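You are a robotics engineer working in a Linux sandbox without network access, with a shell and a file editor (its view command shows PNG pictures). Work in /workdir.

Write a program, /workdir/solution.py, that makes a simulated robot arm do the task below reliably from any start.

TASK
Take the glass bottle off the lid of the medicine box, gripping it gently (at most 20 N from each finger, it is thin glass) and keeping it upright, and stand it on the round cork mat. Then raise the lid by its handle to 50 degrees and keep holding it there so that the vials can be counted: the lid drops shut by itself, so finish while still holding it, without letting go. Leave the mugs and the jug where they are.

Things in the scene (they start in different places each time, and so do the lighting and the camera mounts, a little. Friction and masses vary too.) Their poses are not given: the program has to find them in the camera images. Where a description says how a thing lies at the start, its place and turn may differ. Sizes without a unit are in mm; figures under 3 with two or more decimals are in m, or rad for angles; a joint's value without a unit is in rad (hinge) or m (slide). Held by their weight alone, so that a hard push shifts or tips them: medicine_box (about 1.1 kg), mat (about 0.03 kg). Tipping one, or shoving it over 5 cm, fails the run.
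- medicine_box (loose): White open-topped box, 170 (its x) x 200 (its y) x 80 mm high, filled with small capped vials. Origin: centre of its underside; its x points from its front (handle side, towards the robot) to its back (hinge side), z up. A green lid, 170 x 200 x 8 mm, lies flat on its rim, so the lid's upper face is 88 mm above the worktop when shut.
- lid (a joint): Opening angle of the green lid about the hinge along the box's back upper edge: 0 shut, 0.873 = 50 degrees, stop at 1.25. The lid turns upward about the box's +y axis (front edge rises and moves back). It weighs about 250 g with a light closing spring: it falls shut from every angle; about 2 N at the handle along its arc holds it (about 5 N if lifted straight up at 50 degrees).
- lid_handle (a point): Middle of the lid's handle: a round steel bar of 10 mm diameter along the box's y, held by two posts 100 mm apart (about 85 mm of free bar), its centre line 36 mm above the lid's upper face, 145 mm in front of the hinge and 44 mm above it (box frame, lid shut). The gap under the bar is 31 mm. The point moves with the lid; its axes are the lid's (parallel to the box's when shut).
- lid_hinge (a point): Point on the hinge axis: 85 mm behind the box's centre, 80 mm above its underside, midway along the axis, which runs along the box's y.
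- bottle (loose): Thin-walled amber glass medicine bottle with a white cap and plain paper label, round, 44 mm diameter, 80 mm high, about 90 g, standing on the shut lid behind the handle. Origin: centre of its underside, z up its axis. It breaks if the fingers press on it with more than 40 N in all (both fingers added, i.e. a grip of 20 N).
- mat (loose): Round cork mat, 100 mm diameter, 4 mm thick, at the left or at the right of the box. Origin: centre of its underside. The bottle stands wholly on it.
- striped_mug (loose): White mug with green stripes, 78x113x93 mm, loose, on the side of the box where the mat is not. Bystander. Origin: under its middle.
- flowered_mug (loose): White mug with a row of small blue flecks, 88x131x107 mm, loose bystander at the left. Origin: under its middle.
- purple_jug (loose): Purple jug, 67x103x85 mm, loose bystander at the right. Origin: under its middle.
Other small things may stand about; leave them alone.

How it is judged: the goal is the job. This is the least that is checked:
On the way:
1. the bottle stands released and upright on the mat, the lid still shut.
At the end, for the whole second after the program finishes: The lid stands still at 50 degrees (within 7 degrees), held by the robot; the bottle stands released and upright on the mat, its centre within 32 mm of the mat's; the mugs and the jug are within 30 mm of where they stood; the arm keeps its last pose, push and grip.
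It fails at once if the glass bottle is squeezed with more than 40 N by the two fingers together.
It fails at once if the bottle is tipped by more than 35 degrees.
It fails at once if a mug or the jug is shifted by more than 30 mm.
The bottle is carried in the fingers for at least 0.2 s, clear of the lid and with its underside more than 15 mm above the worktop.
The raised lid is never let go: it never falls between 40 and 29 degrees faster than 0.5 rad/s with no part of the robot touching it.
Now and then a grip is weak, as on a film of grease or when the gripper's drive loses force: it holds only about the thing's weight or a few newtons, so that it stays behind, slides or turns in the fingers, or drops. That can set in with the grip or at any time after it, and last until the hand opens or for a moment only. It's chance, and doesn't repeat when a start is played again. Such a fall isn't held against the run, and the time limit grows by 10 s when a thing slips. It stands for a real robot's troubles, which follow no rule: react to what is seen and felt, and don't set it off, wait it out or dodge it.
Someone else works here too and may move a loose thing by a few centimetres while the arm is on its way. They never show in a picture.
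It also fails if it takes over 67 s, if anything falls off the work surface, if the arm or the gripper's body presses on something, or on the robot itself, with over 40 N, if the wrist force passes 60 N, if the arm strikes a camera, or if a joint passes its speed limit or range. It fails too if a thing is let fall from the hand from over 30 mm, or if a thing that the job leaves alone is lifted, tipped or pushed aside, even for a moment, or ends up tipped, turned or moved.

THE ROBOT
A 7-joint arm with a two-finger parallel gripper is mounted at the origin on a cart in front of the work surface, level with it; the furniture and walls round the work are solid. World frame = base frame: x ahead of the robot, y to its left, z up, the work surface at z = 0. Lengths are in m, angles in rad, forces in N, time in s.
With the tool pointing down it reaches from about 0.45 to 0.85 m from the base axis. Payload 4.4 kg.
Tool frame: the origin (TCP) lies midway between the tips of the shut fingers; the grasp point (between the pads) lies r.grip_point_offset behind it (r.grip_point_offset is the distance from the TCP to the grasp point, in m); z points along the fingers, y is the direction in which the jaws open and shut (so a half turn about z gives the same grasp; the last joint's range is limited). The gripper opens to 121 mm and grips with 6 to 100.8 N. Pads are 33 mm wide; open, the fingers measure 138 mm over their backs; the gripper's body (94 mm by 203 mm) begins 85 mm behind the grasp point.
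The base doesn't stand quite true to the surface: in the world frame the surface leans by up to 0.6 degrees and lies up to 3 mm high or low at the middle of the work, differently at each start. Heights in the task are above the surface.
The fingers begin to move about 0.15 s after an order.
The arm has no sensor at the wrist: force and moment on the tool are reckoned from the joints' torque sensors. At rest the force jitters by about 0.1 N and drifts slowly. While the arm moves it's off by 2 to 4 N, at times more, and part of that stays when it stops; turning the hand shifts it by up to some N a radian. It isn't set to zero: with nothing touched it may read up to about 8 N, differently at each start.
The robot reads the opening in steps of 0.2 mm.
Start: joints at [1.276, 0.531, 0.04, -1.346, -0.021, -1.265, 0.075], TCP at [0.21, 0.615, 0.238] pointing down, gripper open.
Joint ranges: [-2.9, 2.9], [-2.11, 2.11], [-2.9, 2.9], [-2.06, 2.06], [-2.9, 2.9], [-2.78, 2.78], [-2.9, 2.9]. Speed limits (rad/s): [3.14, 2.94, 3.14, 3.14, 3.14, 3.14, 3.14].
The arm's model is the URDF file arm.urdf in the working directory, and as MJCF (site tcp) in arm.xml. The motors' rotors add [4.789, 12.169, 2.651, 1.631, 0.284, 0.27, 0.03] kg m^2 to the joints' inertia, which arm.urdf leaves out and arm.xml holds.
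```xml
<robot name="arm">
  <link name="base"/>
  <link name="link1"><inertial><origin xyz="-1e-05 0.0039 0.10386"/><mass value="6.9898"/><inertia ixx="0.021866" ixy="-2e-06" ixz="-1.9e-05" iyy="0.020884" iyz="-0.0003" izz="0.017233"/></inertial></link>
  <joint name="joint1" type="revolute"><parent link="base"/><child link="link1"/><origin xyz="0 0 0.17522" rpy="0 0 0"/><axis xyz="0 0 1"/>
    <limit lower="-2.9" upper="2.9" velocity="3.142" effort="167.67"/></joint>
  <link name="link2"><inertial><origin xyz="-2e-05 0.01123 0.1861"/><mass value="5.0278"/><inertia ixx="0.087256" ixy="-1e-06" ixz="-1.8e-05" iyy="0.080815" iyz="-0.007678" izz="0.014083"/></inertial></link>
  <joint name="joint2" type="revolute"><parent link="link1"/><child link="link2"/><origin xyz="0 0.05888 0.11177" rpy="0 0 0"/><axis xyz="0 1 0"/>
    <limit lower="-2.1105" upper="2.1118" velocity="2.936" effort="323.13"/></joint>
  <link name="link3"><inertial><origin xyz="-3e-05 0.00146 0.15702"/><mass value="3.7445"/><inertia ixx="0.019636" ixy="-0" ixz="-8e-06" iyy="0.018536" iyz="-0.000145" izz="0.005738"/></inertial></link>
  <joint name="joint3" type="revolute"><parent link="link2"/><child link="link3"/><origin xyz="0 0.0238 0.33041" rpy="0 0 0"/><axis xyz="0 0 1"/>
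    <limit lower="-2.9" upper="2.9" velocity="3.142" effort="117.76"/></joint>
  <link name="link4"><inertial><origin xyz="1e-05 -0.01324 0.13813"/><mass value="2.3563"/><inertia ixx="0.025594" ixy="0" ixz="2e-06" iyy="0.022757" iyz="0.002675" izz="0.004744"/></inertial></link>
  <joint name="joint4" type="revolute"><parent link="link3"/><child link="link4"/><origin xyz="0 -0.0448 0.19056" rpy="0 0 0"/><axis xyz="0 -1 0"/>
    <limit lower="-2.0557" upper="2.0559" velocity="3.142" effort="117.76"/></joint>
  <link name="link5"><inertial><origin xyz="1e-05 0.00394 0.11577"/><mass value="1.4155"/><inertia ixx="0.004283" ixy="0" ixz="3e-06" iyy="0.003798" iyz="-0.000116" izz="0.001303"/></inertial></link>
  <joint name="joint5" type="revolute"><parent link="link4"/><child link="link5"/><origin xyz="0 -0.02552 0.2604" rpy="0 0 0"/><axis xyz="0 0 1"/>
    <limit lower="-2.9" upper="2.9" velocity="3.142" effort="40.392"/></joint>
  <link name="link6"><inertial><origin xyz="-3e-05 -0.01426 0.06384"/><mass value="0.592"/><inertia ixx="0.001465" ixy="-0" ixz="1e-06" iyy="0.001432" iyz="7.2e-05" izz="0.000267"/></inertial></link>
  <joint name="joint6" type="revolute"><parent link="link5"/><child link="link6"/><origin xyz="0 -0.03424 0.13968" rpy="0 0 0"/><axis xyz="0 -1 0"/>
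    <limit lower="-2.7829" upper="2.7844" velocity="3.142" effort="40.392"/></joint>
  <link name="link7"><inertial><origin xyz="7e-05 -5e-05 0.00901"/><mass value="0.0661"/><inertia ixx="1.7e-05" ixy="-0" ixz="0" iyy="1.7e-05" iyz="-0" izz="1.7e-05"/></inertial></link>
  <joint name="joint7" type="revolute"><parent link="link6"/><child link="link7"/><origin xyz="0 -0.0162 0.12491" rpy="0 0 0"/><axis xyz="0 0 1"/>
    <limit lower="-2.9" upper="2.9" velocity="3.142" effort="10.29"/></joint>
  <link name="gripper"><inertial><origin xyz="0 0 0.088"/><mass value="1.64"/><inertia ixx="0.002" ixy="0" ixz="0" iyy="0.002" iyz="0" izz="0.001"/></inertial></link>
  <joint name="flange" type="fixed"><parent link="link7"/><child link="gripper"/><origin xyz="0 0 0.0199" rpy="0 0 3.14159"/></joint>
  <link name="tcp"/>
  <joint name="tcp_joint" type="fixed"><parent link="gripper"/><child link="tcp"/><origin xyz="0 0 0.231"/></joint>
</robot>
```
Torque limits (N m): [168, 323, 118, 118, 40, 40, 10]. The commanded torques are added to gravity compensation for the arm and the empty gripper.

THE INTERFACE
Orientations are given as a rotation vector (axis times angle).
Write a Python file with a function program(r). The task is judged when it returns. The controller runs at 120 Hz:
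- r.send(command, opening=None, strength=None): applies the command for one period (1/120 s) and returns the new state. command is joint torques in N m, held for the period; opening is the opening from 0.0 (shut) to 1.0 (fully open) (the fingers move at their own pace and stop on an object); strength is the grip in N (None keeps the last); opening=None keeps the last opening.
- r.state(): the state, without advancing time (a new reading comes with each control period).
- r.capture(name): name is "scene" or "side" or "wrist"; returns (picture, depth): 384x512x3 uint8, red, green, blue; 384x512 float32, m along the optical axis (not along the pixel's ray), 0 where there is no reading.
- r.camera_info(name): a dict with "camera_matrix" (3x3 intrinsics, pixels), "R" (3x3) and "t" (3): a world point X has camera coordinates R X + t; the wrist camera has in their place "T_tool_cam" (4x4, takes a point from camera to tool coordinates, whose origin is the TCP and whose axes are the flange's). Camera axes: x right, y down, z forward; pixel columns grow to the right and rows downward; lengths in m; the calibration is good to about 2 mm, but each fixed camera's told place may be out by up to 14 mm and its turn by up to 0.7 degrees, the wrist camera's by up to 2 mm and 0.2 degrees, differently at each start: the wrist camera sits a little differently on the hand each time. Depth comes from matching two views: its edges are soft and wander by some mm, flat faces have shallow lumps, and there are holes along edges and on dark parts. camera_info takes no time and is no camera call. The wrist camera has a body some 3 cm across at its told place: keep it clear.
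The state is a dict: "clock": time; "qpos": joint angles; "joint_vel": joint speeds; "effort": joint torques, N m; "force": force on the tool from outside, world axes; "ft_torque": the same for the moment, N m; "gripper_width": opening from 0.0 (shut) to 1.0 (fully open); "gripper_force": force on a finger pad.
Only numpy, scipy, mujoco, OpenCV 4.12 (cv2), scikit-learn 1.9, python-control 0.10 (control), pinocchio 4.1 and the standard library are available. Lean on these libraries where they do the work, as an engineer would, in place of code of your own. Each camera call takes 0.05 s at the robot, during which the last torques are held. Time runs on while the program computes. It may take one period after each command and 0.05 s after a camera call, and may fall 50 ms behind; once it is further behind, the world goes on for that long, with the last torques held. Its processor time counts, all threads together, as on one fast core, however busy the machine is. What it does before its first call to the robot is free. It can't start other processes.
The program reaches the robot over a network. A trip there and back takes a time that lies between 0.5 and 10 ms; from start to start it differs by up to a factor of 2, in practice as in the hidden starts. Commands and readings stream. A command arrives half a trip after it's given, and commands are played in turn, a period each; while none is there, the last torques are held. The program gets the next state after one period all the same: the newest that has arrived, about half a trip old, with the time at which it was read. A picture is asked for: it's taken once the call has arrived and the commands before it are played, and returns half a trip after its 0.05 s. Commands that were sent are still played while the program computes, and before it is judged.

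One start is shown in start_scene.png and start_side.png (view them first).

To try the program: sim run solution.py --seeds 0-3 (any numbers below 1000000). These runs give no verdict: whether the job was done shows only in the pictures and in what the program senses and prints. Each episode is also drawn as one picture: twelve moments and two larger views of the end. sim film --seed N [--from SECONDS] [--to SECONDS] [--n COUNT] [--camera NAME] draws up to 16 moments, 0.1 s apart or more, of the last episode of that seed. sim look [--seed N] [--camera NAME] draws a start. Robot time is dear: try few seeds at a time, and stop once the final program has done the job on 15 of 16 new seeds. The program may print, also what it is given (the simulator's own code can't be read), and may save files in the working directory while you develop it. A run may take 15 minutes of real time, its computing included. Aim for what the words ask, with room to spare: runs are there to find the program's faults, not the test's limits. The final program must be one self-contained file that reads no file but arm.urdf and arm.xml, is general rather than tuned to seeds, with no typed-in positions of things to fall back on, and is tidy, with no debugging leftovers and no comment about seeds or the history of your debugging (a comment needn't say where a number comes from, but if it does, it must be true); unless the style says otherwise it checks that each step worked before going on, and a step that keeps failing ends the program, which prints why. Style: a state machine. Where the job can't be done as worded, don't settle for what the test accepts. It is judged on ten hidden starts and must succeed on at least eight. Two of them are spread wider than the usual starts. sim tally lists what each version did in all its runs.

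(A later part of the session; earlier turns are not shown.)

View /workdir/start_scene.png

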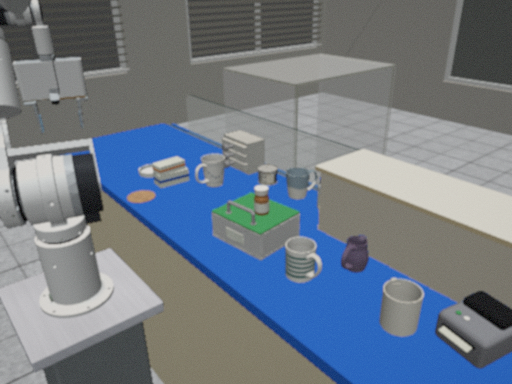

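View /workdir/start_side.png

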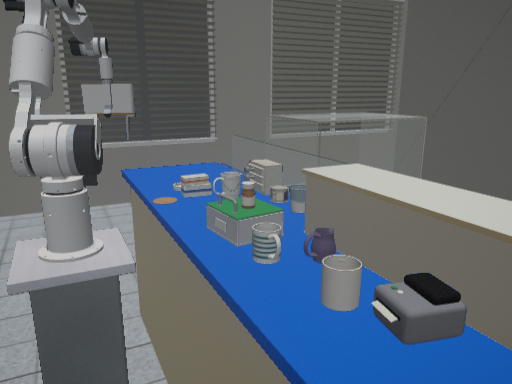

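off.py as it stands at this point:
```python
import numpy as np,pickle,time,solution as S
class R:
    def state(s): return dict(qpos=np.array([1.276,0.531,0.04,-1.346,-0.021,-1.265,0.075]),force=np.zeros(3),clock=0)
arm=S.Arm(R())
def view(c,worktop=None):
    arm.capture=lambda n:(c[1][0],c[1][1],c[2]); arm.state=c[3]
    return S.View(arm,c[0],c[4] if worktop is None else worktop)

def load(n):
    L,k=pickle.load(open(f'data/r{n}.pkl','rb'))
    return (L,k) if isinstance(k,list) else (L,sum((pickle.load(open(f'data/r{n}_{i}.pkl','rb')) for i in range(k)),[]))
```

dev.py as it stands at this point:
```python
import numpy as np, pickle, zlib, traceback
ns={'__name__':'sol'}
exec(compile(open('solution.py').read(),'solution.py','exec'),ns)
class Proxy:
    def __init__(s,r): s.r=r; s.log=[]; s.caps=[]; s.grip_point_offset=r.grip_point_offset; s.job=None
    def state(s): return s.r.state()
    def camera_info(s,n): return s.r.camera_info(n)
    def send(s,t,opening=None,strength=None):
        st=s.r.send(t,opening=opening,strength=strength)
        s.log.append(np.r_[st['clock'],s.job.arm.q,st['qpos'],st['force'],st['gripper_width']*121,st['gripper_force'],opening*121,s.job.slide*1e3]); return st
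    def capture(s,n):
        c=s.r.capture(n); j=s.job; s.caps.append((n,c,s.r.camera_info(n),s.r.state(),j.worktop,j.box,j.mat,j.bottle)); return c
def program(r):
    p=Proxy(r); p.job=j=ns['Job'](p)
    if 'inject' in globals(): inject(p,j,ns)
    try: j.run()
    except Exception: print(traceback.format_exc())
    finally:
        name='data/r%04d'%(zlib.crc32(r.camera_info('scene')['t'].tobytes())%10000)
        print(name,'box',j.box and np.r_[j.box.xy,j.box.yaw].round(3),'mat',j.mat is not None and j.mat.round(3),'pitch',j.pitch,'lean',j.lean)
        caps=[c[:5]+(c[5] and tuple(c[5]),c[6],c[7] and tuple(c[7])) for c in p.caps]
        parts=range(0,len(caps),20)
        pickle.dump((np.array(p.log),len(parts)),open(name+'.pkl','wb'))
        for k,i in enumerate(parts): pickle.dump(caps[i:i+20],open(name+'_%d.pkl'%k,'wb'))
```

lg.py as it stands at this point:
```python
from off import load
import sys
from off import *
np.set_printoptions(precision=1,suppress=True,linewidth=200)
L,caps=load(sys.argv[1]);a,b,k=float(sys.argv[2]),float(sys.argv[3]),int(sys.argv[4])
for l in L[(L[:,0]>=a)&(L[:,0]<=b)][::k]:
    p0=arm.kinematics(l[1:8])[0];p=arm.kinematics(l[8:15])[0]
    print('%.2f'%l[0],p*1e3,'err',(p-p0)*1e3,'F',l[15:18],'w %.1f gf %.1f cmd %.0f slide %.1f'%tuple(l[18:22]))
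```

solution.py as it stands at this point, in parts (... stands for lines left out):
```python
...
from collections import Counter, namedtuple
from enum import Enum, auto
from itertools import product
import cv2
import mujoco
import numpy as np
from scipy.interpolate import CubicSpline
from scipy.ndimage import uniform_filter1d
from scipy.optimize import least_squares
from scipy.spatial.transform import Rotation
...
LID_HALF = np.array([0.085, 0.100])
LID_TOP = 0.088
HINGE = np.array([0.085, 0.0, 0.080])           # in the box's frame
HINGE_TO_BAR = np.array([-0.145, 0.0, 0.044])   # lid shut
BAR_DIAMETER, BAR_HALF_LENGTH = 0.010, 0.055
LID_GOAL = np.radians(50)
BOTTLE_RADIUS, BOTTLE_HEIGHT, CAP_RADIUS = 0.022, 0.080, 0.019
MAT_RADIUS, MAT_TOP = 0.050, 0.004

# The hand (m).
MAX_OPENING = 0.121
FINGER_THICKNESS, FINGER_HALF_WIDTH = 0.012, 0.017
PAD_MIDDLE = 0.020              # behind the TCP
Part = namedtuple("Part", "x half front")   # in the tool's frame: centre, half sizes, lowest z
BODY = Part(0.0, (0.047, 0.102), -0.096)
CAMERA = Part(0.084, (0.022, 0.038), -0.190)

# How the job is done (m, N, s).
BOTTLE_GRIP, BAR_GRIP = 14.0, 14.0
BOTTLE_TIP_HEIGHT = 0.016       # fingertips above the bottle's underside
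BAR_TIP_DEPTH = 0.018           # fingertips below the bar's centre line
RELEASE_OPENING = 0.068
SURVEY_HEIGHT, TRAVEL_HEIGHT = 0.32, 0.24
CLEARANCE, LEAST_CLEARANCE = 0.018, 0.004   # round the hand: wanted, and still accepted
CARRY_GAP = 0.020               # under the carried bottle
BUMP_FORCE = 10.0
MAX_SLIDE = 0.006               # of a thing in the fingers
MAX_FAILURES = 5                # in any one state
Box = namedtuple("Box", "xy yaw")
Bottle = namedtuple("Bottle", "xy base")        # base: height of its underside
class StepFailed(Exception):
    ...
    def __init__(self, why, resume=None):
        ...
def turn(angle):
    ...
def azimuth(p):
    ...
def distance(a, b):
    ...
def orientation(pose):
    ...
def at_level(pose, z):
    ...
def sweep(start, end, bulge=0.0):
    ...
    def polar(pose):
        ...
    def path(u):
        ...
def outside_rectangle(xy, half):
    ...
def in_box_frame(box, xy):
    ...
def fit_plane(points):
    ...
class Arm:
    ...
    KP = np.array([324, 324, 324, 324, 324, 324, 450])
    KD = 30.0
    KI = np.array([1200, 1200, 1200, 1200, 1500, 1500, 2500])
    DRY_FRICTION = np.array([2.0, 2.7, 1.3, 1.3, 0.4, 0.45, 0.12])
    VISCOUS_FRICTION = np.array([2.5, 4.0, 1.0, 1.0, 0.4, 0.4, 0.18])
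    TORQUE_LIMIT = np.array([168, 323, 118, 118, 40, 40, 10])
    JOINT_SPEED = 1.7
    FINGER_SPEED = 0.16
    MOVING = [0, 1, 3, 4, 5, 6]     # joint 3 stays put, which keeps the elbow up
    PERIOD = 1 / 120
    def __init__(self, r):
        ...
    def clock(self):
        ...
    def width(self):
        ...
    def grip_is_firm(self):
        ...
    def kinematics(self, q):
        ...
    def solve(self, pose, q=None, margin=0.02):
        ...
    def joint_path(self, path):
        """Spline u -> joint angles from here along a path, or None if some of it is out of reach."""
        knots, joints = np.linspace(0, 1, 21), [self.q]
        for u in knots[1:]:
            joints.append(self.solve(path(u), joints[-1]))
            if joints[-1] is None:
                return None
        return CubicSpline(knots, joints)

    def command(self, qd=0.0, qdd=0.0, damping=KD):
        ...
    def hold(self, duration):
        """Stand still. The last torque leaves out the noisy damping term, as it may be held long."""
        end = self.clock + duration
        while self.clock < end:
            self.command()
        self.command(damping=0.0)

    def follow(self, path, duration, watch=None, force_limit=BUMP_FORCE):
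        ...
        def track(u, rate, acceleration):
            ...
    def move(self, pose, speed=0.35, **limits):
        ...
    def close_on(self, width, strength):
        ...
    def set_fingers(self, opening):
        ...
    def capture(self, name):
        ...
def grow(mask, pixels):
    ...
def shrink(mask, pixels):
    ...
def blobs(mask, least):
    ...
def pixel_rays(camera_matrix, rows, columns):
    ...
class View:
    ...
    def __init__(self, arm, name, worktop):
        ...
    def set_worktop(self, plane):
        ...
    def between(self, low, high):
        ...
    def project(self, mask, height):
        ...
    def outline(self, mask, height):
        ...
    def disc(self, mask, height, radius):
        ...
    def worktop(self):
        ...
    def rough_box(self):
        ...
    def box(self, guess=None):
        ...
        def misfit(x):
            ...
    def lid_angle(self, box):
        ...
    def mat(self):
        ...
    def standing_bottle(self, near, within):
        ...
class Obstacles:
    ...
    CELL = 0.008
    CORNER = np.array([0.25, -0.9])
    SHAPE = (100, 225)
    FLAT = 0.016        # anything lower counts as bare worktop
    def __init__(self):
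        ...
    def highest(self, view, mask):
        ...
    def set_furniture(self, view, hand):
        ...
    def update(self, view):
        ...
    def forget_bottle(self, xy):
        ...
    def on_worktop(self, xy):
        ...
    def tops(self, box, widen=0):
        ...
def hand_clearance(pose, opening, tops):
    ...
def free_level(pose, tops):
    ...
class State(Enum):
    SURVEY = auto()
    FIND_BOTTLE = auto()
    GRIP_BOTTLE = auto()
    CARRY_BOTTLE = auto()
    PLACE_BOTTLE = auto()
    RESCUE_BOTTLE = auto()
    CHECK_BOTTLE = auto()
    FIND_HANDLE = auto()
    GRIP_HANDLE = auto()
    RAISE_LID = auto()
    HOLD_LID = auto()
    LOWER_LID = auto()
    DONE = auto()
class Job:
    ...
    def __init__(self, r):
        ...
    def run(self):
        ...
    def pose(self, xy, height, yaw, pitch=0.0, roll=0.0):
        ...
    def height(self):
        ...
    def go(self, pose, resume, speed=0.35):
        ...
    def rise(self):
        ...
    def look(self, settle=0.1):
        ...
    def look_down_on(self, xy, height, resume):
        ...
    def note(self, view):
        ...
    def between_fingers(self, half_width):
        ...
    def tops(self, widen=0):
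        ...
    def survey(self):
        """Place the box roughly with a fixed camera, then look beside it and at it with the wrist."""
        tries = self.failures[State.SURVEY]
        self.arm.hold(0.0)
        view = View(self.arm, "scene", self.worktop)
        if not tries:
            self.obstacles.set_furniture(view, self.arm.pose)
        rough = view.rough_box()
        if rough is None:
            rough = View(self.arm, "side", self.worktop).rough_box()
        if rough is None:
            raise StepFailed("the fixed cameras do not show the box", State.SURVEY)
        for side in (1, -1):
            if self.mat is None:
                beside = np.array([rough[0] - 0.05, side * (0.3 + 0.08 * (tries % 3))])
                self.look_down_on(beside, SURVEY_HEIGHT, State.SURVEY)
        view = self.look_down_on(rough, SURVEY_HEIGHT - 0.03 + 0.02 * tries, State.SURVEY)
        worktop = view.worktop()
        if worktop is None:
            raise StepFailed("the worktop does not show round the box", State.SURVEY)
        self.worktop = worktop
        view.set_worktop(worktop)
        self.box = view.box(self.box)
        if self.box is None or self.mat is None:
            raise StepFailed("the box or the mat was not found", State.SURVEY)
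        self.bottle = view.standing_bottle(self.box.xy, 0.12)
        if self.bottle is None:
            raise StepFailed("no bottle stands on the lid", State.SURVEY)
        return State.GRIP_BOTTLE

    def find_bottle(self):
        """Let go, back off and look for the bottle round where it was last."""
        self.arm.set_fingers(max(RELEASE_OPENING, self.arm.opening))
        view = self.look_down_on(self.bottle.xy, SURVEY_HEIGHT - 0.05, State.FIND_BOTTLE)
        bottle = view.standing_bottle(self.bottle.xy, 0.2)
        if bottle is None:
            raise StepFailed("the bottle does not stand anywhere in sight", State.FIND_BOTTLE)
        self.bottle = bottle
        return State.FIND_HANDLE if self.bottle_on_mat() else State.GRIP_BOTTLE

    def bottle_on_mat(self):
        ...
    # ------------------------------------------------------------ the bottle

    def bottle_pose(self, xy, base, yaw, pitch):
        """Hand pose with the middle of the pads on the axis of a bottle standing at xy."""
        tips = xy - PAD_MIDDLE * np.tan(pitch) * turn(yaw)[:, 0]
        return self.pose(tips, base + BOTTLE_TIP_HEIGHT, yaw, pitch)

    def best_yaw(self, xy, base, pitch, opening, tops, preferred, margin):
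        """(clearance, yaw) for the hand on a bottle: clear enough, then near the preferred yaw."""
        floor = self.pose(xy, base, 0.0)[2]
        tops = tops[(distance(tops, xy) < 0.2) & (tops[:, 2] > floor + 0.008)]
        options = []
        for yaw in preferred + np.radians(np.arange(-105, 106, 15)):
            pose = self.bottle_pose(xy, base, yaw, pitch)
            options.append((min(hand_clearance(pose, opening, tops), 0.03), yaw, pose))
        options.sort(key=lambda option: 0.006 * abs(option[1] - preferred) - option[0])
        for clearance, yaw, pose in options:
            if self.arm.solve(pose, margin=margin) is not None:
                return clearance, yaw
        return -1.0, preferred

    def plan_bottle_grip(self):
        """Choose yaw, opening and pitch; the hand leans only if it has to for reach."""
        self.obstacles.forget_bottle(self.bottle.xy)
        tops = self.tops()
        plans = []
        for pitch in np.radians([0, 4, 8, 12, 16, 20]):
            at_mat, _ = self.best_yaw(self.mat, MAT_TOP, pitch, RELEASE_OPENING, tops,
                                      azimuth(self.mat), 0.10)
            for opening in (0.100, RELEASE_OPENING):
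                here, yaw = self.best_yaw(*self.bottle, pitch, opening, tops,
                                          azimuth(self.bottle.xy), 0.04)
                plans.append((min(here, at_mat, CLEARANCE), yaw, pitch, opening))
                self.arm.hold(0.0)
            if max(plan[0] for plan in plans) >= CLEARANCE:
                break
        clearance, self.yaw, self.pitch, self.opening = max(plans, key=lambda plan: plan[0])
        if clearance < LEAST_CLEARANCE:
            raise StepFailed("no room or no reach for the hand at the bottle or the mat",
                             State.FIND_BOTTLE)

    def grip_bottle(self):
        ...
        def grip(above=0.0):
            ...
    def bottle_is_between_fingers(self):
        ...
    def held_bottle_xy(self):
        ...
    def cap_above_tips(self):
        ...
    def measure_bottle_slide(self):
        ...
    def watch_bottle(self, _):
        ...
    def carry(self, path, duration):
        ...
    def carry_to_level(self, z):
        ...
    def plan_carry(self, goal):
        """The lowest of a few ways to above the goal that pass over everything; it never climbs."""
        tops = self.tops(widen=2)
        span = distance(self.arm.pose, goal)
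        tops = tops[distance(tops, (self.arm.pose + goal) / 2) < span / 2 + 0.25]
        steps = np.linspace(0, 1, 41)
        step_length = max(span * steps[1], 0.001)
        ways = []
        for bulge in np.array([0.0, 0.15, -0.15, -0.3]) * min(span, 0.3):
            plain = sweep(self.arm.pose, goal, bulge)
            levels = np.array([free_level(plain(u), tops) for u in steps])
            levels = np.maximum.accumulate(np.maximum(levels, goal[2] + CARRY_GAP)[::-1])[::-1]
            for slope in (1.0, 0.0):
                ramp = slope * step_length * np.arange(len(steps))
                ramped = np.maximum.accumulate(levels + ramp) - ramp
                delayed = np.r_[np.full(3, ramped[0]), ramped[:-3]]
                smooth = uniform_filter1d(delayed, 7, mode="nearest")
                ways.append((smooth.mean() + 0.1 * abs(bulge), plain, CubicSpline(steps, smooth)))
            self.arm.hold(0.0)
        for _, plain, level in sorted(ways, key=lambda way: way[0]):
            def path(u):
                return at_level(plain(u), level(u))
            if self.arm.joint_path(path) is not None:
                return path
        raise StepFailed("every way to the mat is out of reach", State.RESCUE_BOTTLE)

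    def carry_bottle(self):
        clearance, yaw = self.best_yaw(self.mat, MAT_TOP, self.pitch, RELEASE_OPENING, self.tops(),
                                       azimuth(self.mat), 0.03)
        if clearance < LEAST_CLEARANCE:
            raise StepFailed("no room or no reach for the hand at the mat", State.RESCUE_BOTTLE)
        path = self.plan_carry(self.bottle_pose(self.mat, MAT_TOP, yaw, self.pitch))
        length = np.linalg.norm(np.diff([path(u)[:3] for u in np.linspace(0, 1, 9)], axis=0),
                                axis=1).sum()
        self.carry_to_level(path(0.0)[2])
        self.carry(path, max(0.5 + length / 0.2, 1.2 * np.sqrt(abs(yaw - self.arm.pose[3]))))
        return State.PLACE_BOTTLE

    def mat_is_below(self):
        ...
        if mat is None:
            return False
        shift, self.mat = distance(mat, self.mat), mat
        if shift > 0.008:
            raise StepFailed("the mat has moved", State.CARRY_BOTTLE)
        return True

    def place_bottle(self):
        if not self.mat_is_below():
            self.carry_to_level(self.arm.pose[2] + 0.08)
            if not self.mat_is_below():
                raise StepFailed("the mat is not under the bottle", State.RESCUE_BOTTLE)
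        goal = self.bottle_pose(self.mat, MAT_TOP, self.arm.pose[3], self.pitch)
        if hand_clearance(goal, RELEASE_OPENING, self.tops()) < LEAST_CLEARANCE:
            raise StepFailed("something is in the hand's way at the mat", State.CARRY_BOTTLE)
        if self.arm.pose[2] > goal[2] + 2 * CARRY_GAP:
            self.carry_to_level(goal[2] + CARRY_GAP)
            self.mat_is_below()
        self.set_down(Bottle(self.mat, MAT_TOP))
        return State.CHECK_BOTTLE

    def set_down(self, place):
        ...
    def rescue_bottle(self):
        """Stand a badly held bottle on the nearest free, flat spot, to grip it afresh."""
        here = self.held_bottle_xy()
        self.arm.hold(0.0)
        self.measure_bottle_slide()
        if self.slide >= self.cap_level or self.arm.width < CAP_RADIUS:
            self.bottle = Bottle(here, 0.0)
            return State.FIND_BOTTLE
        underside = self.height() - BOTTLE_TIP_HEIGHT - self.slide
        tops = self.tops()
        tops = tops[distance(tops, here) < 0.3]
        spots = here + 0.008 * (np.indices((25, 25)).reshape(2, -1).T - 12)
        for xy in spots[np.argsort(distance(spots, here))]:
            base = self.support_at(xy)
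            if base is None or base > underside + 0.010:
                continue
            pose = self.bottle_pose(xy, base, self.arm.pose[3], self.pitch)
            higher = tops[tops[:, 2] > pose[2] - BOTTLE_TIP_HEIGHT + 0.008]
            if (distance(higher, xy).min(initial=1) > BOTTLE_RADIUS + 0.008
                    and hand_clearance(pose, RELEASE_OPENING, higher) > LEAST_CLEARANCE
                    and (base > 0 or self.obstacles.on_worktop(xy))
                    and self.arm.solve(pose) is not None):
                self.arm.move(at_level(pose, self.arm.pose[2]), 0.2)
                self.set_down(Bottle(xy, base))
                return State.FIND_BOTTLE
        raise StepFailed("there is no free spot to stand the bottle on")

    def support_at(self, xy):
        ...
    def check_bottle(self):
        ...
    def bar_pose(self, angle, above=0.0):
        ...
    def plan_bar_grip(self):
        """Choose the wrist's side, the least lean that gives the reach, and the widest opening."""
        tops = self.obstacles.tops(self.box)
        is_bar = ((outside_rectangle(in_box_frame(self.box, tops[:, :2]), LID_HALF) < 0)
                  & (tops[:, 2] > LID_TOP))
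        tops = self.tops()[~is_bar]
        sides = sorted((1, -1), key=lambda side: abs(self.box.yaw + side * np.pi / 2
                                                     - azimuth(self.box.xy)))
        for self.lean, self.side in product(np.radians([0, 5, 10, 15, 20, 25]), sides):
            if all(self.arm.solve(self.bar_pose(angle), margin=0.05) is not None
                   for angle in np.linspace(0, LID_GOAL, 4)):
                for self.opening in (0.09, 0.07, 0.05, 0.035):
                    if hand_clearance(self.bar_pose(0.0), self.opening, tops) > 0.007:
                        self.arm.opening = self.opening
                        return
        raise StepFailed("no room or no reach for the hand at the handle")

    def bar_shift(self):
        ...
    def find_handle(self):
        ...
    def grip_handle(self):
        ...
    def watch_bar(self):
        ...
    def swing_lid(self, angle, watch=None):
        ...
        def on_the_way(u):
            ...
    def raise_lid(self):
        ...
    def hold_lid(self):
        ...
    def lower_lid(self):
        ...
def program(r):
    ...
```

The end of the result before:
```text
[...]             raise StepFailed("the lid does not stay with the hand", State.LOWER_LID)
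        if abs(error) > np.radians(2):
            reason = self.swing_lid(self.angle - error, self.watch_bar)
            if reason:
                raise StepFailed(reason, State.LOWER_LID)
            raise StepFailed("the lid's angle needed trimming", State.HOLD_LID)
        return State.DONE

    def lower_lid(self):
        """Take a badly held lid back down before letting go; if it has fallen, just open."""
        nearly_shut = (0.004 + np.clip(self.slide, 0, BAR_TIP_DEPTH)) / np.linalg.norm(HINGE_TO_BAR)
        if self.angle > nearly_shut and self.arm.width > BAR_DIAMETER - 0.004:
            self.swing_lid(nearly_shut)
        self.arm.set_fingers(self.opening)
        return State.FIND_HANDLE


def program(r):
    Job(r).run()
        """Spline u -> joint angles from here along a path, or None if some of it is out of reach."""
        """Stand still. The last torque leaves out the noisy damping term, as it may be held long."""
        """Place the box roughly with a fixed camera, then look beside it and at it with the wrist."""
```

```bash
cd /workdir; python3 - <<'E'
s=open('solution.py').read()
def rep(a,b,n=1):
    global s
    assert s.count(a)==n,(s.count(a),a)
    s=s.replace(a,b)
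rep("or None if some of it is out of reach.","or None if it is out of reach.")
rep("The last torque leaves out the noisy damping term, as it may be held long.","The last torque may be held for long, so it omits the noisy damping.")
rep("Place the box roughly with a fixed camera, then look beside it and at it with the wrist.","Place the box roughly with a fixed camera, then look beside and at it from above.")
rep("        view = self.look_down_on(self.bottle.xy, SURVEY_HEIGHT - 0.05, State.FIND_BOTTLE)\n","        height = TRAVEL_HEIGHT + 0.03 * (1 + self.failures[State.FIND_BOTTLE])\n        view = self.look_down_on(self.bottle.xy, height, State.FIND_BOTTLE)\n")
rep("    def place_bottle(self):\n",'    def place_bottle(self):\n        """Make sure of the mat, from higher up if the hand hides it, and stand the bottle there."""\n'.replace("and stand the bottle there","and set the bottle on it"))
rep("            for slope in (1.0, 0.0):\n","            for slope in (1.0, 0.0):    # sink at 45 degrees, or stay level if reach forbids that\n")
rep("""        tops = self.obstacles.tops(self.box)
        is_bar = ((outside_rectangle(in_box_frame(self.box, tops[:, :2]), LID_HALF) < 0)
                  & (tops[:, 2] > LID_TOP))
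        tops = self.tops()[~is_bar]
""","""        tops = self.tops()
        over_lid = outside_rectangle(in_box_frame(self.box, tops[:, :2]), LID_HALF) < 0
        tops = tops[~over_lid | (tops[:, 2] < self.pose(self.box.xy, LID_TOP + 0.01, 0.0)[2])]
""")
rep("def best_yaw(self, xy, base, pitch, opening, tops, preferred, margin):","def best_yaw(self, xy, base, pitch, opening, tops, margin):")
rep('''clear enough, then near the preferred yaw."""
        floor = self.pose(xy, base, 0.0)[2]''','''clear enough, then facing outwards."""
        preferred, floor = azimuth(xy), self.pose(xy, base, 0.0)[2]''')
rep("""RELEASE_OPENING, tops,
                                      azimuth(self.mat), 0.10)""","RELEASE_OPENING, tops, margin=0.10)")
rep("""opening, tops,
                                          azimuth(self.bottle.xy), 0.04)""","opening, tops, margin=0.04)")
rep("azimuth(self.mat), 0.03)","margin=0.03)")
rep("centre, half sizes, lowest z","centre, half sizes, leading face")
open('solution.py','w').write(s)
E
awk 'length>100' solution.py; sim run solution.py --seeds 100-105 | grep -v -E 'drawn|printed| s  (SURVEY|GRIP|CARRY|PLACE|CHECK|FIND_H|RAISE|HOLD)'
```

```text
seed 100: ran (23.14 s)
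  peaks (forces smoothed over 0.04 s; joint_speed as a share of its limit): {'wrist_N': 5.76, 'joint_speed': 0.54}
             bottle 1 mm from the mat's centre
             lid at 49.7 degrees
     21.8 s  DONE
seed 101: ran (24.19 s)
  peaks (forces smoothed over 0.04 s; joint_speed as a share of its limit): {'wrist_N': 5.52, 'joint_speed': 0.54}
             bottle 2 mm from the mat's centre
             lid at 49.2 degrees
     22.9 s  DONE
seed 102: ran (23.27 s)
  peaks (forces smoothed over 0.04 s; joint_speed as a share of its limit): {'wrist_N': 10.99, 'joint_speed': 0.47}; upsets: ['mat was moved 26 mm at 8.4 s']
             the mat has moved
             bottle 1 mm from the mat's centre
             lid at 49.4 degrees
     22.0 s  DONE
seed 103: ran (22.47 s, 0.05 s of it while the program computed)
  peaks (forces smoothed over 0.04 s; joint_speed as a share of its limit): {'wrist_N': 6.58, 'joint_speed': 0.5}; upsets: ['mat was moved 18 mm at 8.2 s']
             the mat has moved
             bottle 1 mm from the mat's centre
             lid at 49.2 degrees
     21.2 s  DONE
seed 104: ran (21.93 s)
  peaks (forces smoothed over 0.04 s; joint_speed as a share of its limit): {'wrist_N': 8.65, 'joint_speed': 0.54}
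             bottle 1 mm from the mat's centre
             lid at 49.9 degrees
     20.6 s  DONE
seed 105: ran (27.13 s)
  peaks (forces smoothed over 0.04 s; joint_speed as a share of its limit): {'wrist_N': 9.91, 'joint_speed': 0.54}; upsets: ['mat was moved 29 mm at 10.8 s']
             the mat has moved
             bottle 1 mm from the mat's centre
             lid at 49.4 degrees
     25.8 s  DONE
6 run
```

```bash
cd /workdir; cat > ends.py <<'E'
import sys,glob,os,cv2,numpy as np
ims=[]
for s in sys.argv[1:]:
    f=max(glob.glob(f'pics/film_*_{s}.png'),key=os.path.getmtime);im=cv2.imread(f)
    a=im[0:225,0:300][50:225,50:300];b=im[450:675,900:1200][50:225,50:300]
    ims.append(cv2.putText(np.hstack([np.vstack([a,b]),im[775:1125,760:1160]]),s,(260,25),0,.8,(0,255,255),2))
while len(ims)%3: ims.append(ims[0]*0)
cv2.imwrite('m.png',np.vstack([np.hstack(ims[i:i+3]) for i in range(0,len(ims),3)]))
E
python3 ends.py 100 101 102 103 104 105
```

View /workdir/m.png

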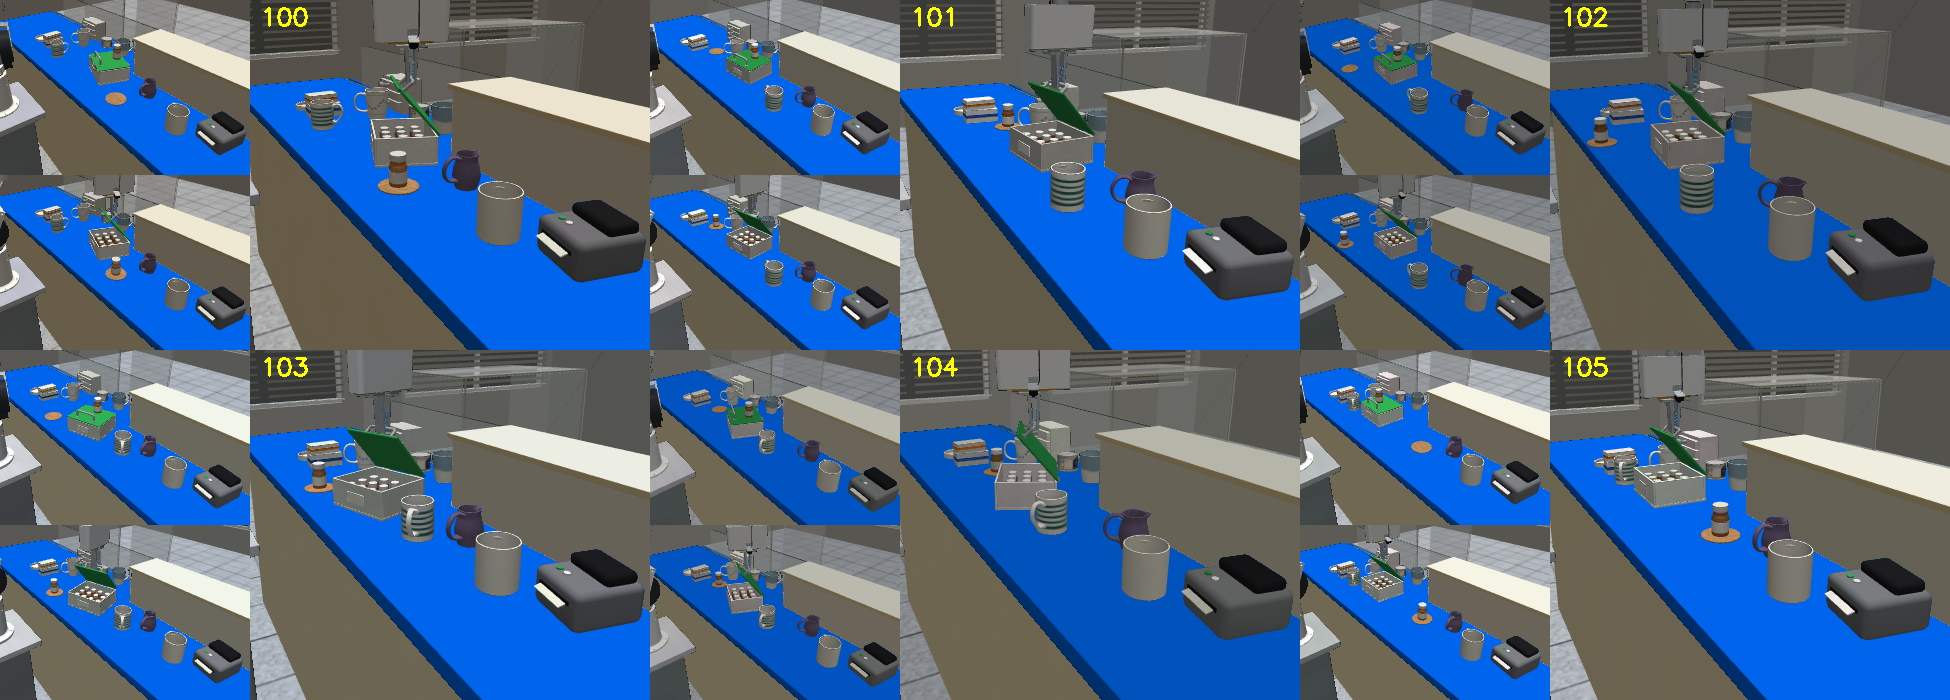

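```bash
cd /workdir; cat > reach.py <<'E'
from off import *
from collections import Counter
rng=np.random.default_rng(0);res=Counter()
for it in range(400):
    j=S.Job(R());a=j.arm;a.hold=lambda t:0
    def follow(path,d,watch=None,force_limit=0):
        sp=a.joint_path(path)
        if sp is None: raise S.StepFailed('way')
        a.q,a.pose=sp(1.0),path(1.0)
    a.follow=follow;a.set_fingers=lambda o:0
    while True:
        box=S.Box(np.array([rng.uniform(.43,.70),rng.uniform(-.28,.28)]),rng.uniform(-.9,.9))
        mat=np.array([rng.uniform(.36,.64),rng.choice([-1,1])*rng.uniform(.15,.52)])
        if S.outside_rectangle(S.in_box_frame(box,mat),S.LID_HALF)>.07 and np.hypot(*mat)>.41:break
    j.box,j.mat=box,mat;j.bottle=S.Bottle(box.xy+S.turn(box.yaw)@[rng.uniform(0,.055),rng.uniform(-.06,.06)],.088)
    j.look=lambda s=0:None;j.note=lambda v:0;step='survey'
    try:
        for sd in (1,-1): j.look_down_on(np.array([box.xy[0]-.05,.3*sd]),.32,None)
        j.look_down_on(box.xy,.29,None)
        step='plan';j.plan_bottle_grip();step='grip'
        for h in (.24-.088,.089,0): j.go(j.bottle_pose(j.bottle.xy,.088+h,j.yaw,j.pitch),None)
        step='carry';j.carry_bottle();step='moved';th=rng.uniform(0,7);j.mat=mat+.03*np.array([np.cos(th),np.sin(th)]);j.carry_bottle()
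        step='down';j.set_down(S.Bottle(j.mat,.004));j.rise()
        step='handle';j.bar_shift=lambda:0;j.find_handle();j.go(j.bar_pose(0,.045),None);j.go(j.bar_pose(0),None);step='lid';j.swing_lid(S.LID_GOAL);res['ok']+=1
    except S.StepFailed as e:
        res[step]+=1;print(step,e,box.xy.round(2),round(box.yaw,2),mat.round(2),np.hypot(*mat).round(2),j.pitch,j.lean)
print(res)
E
python3 reach.py | tail -40
```

```text
moved no room or no reach for the hand at the mat [ 0.67 -0.23] 0.84 [ 0.41 -0.27] 0.49 0.06981317007977318 None
Counter({'ok': 399, 'moved': 1})
```

```bash
cd /workdir; sim run solution.py --seeds 106-110 | grep -v -E 'drawn|printed| s  (SURVEY|GRIP|CARRY|PLACE|CHECK|FIND_H|RAISE|HOLD)'
```

```text
seed 106: ran (23.46 s)
  peaks (forces smoothed over 0.04 s; joint_speed as a share of its limit): {'wrist_N': 8.22, 'joint_speed': 0.4}
             bottle 1 mm from the mat's centre
             lid at 49.1 degrees
     22.2 s  DONE
seed 107: ran (22.49 s)
  peaks (forces smoothed over 0.04 s; joint_speed as a share of its limit): {'wrist_N': 7.12, 'joint_speed': 0.48}
             bottle 1 mm from the mat's centre
             lid at 49.8 degrees
     21.2 s  DONE
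seed 108: ran (25.13 s, 0.05 s of it while the program computed)
  peaks (forces smoothed over 0.04 s; joint_speed as a share of its limit): {'wrist_N': 9.68, 'joint_speed': 0.52}; upsets: ['mat was moved 27 mm at 8.8 s']
             the mat has moved
             bottle 1 mm from the mat's centre
             lid at 52.3 degrees
             the lid's angle needed trimming
             lid at 50.6 degrees
     23.8 s  DONE
seed 109: ran (24.54 s)
  peaks (forces smoothed over 0.04 s; joint_speed as a share of its limit): {'wrist_N': 7.18, 'joint_speed': 0.44}
             bottle 2 mm from the mat's centre
             lid at 49.2 degrees
     23.2 s  DONE
seed 110: ran (21.95 s)
  peaks (forces smoothed over 0.04 s; joint_speed as a share of its limit): {'wrist_N': 8.5, 'joint_speed': 0.52}
             bottle 2 mm from the mat's centre
             lid at 49.1 degrees
     20.6 s  DONE
5 run
```

```bash
cd /workdir; sim film --seed 108 --from 17 --to 25 --n 12 --camera side
```

```text
picture: /workdir/pics/part_1_108.png
```

View /workdir/pics/part_1_108.png

```bash
cd /workdir; sim run dev.py --seeds 108 | tail -12
```

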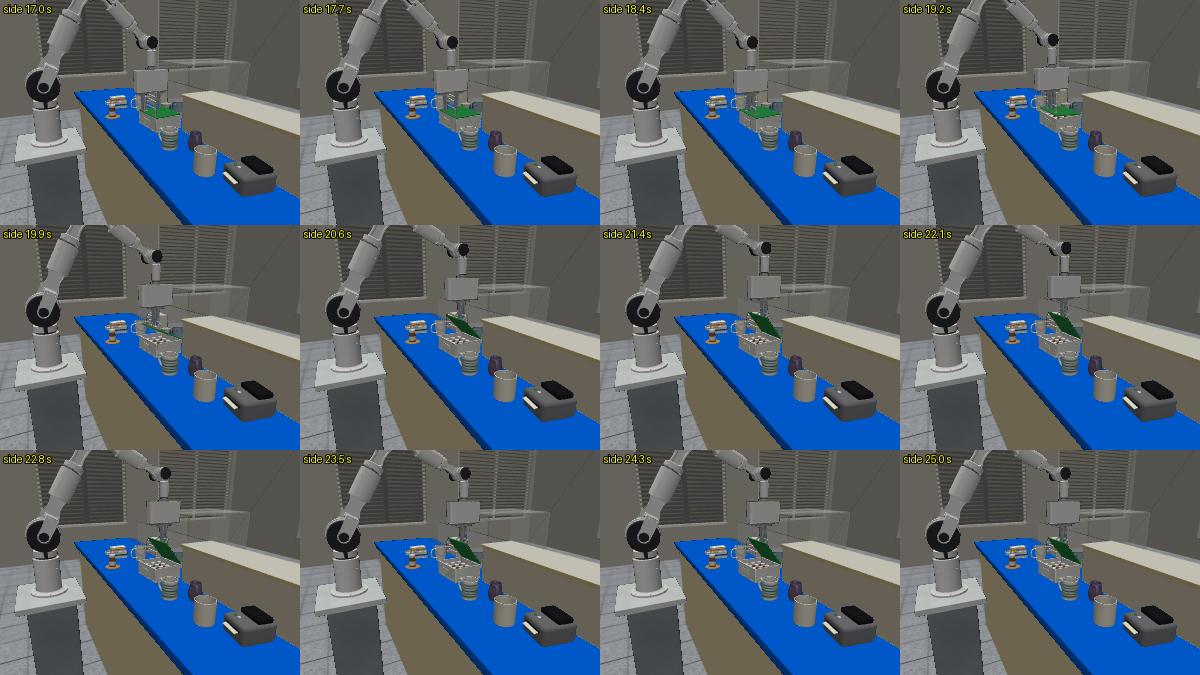

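```text
     13.4 s  FIND_HANDLE
     15.3 s  GRIP_HANDLE
     18.4 s  RAISE_LID
     21.4 s  HOLD_LID
             lid at 52.2 degrees
             the lid's angle needed trimming
     22.9 s  HOLD_LID
             lid at 50.7 degrees
     23.8 s  DONE
    data/r5481 box [ 0.609 -0.03   0.069] mat [0.402 0.247] pitch 0.06981317007977318 lean 0.0
seed 108 drawn, picture: /workdir/pics/film_34_108.png
1 run
```

```bash
cd /workdir; python3 lg.py 5481 18.3 23.8 25; cat > an4.py <<'E'
from off import *
import cv2
L,caps=load('5481')
im=np.full((900,1300,3),255,np.uint8)
for c in caps:
    t=c[3]['clock']
    if not(17<t<18 or 21.6<t<21.8 or 23.6<t<23.76): continue
    print(t)
    v=view(c);box=S.Box(*c[5])
    k=v.valid&(v.height>0.05)&(v.height<.23);P=v.points[k];l=S.in_box_frame(box,P[:,:2]);h=v.height[k]
    for (x,y),z in zip(l,h):
        if 0.03<abs(y)<0.09: cv2.circle(im,(int(650+x*4500),int(900-(z-0.06)*4500)),0,(0,150,0) if t<18 else (0,0,200) if t<22 else (0,0,0))
for an in (0,50):
    Rm=S.Rotation.from_euler('y',an,degrees=True);px=lambda p:(lambda w:(int(650+w[0]*4500),int(900-(w[2]-0.06)*4500)))(S.HINGE+Rm.apply(p))
    cv2.line(im,px([0,0,.008]),px([-.17,0,.008]),(255,0,0));cv2.circle(im,px(S.HINGE_TO_BAR),22,(255,0,0))
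cv2.imwrite('m.png',im)
E
python3 an4.py
```

View /workdir/m.png

```text
18.30 [548.  -33.8 103.8] err [-1.   0.2 -0.1] F [ 0.8 -0.7 -1. ] w 9.2 gf 13.8 cmd 0 slide -0.1
18.56 [548.  -33.8 103.8] err [-1.   0.2 -0.3] F [ 0.6 -0.8 -1.2] w 9.2 gf 13.8 cmd 0 slide -1.2
18.82 [549.4 -33.8 106.1] err [-0.4  0.1 -0.5] F [-0.7 -1.3 -4.3] w 9.2 gf 13.9 cmd 0 slide -1.5
19.08 [552.7 -34.  114.2] err [ 0.4 -0.3  0.2] F [-0.  -1.1 -5.6] w 9.2 gf 14.1 cmd 0 slide -1.3
19.34 [558.6 -34.1 127. ] err [ 1.2 -0.7  0.5] F [ 0.9 -1.3 -6.6] w 8.9 gf 14.2 cmd 0 slide -2.0
19.60 [568.1 -33.5 143.2] err [ 2.1 -0.7  0.6] F [ 2.6 -1.4 -8. ] w 8.9 gf 14.2 cmd 0 slide -3.2
19.86 [579.7 -32.5 160.8] err [ 1.4 -0.6  0.7] F [ 2.4 -2.8 -8.7] w 8.9 gf 14.3 cmd 0 slide -3.8
20.12 [593.3 -31.1 176.5] err [ 0.3 -0.2  0.3] F [ 3.3 -1.4 -9.8] w 8.9 gf 14.4 cmd 0 slide -4.5
20.38 [607.9 -29.8 188.8] err [-0.1  0.1  0. ] F [  2.6  -1.7 -10.7] w 8.9 gf 14.4 cmd 0 slide -4.8
20.63 [620.5 -28.9 197.3] err [-0.5  0.1 -0. ] F [  2.3  -1.  -10.5] w 8.9 gf 14.5 cmd 0 slide -5.9
20.89 [629.1 -28.3 202. ] err [-0.5  0.1 -0.1] F [  1.1  -2.2 -11. ] w 8.9 gf 14.5 cmd 0 slide -5.8
21.15 [633.2 -28.  204. ] err [-0.4  0.1 -0.1] F [  2.7  -2.9 -10.7] w 8.9 gf 14.5 cmd 0 slide -6.3
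21.41 [634.  -28.  204.4] err [-0.3  0.1 -0.1] F [  1.2  -2.7 -11. ] w 8.9 gf 14.4 cmd 0 slide -6.3
21.62 [634.  -27.9 204.3] err [-0.3  0.1 -0.2] F [  1.9  -2.8 -11. ] w 8.9 gf 14.4 cmd 0 slide -6.3
21.93 [634.  -27.9 204.2] err [-0.3  0.2 -0.3] F [  1.5  -3.3 -11.5] w 8.9 gf 14.4 cmd 0 slide -6.2
22.13 [634.3 -27.8 204.4] err [-0.   0.2 -0.1] F [  1.5  -3.  -11.4] w 8.9 gf 14.5 cmd 0 slide -6.2
22.45 [634.2 -27.8 204.4] err [0.4 0.3 0.2] F [  2.7  -3.1 -11.8] w 8.9 gf 14.5 cmd 0 slide -6.5
22.71 [631.  -27.7 202.8] err [0.9 0.6 0.3] F [  2.8  -2.4 -10.4] w 8.9 gf 14.5 cmd 0 slide -6.2
22.97 [630.  -27.7 202.1] err [1.  0.7 0.3] F [  2.9  -2.5 -10.5] w 8.9 gf 14.5 cmd 0 slide -6.0
23.18 [629.9 -27.7 202.1] err [0.9 0.7 0.2] F [  3.1  -2.5 -10.6] w 8.9 gf 14.5 cmd 0 slide -6.0
23.48 [629.2 -27.9 201.9] err [0.3 0.5 0. ] F [  2.6  -2.  -10.1] w 8.9 gf 14.5 cmd 0 slide -6.1
21.775
23.7167
```

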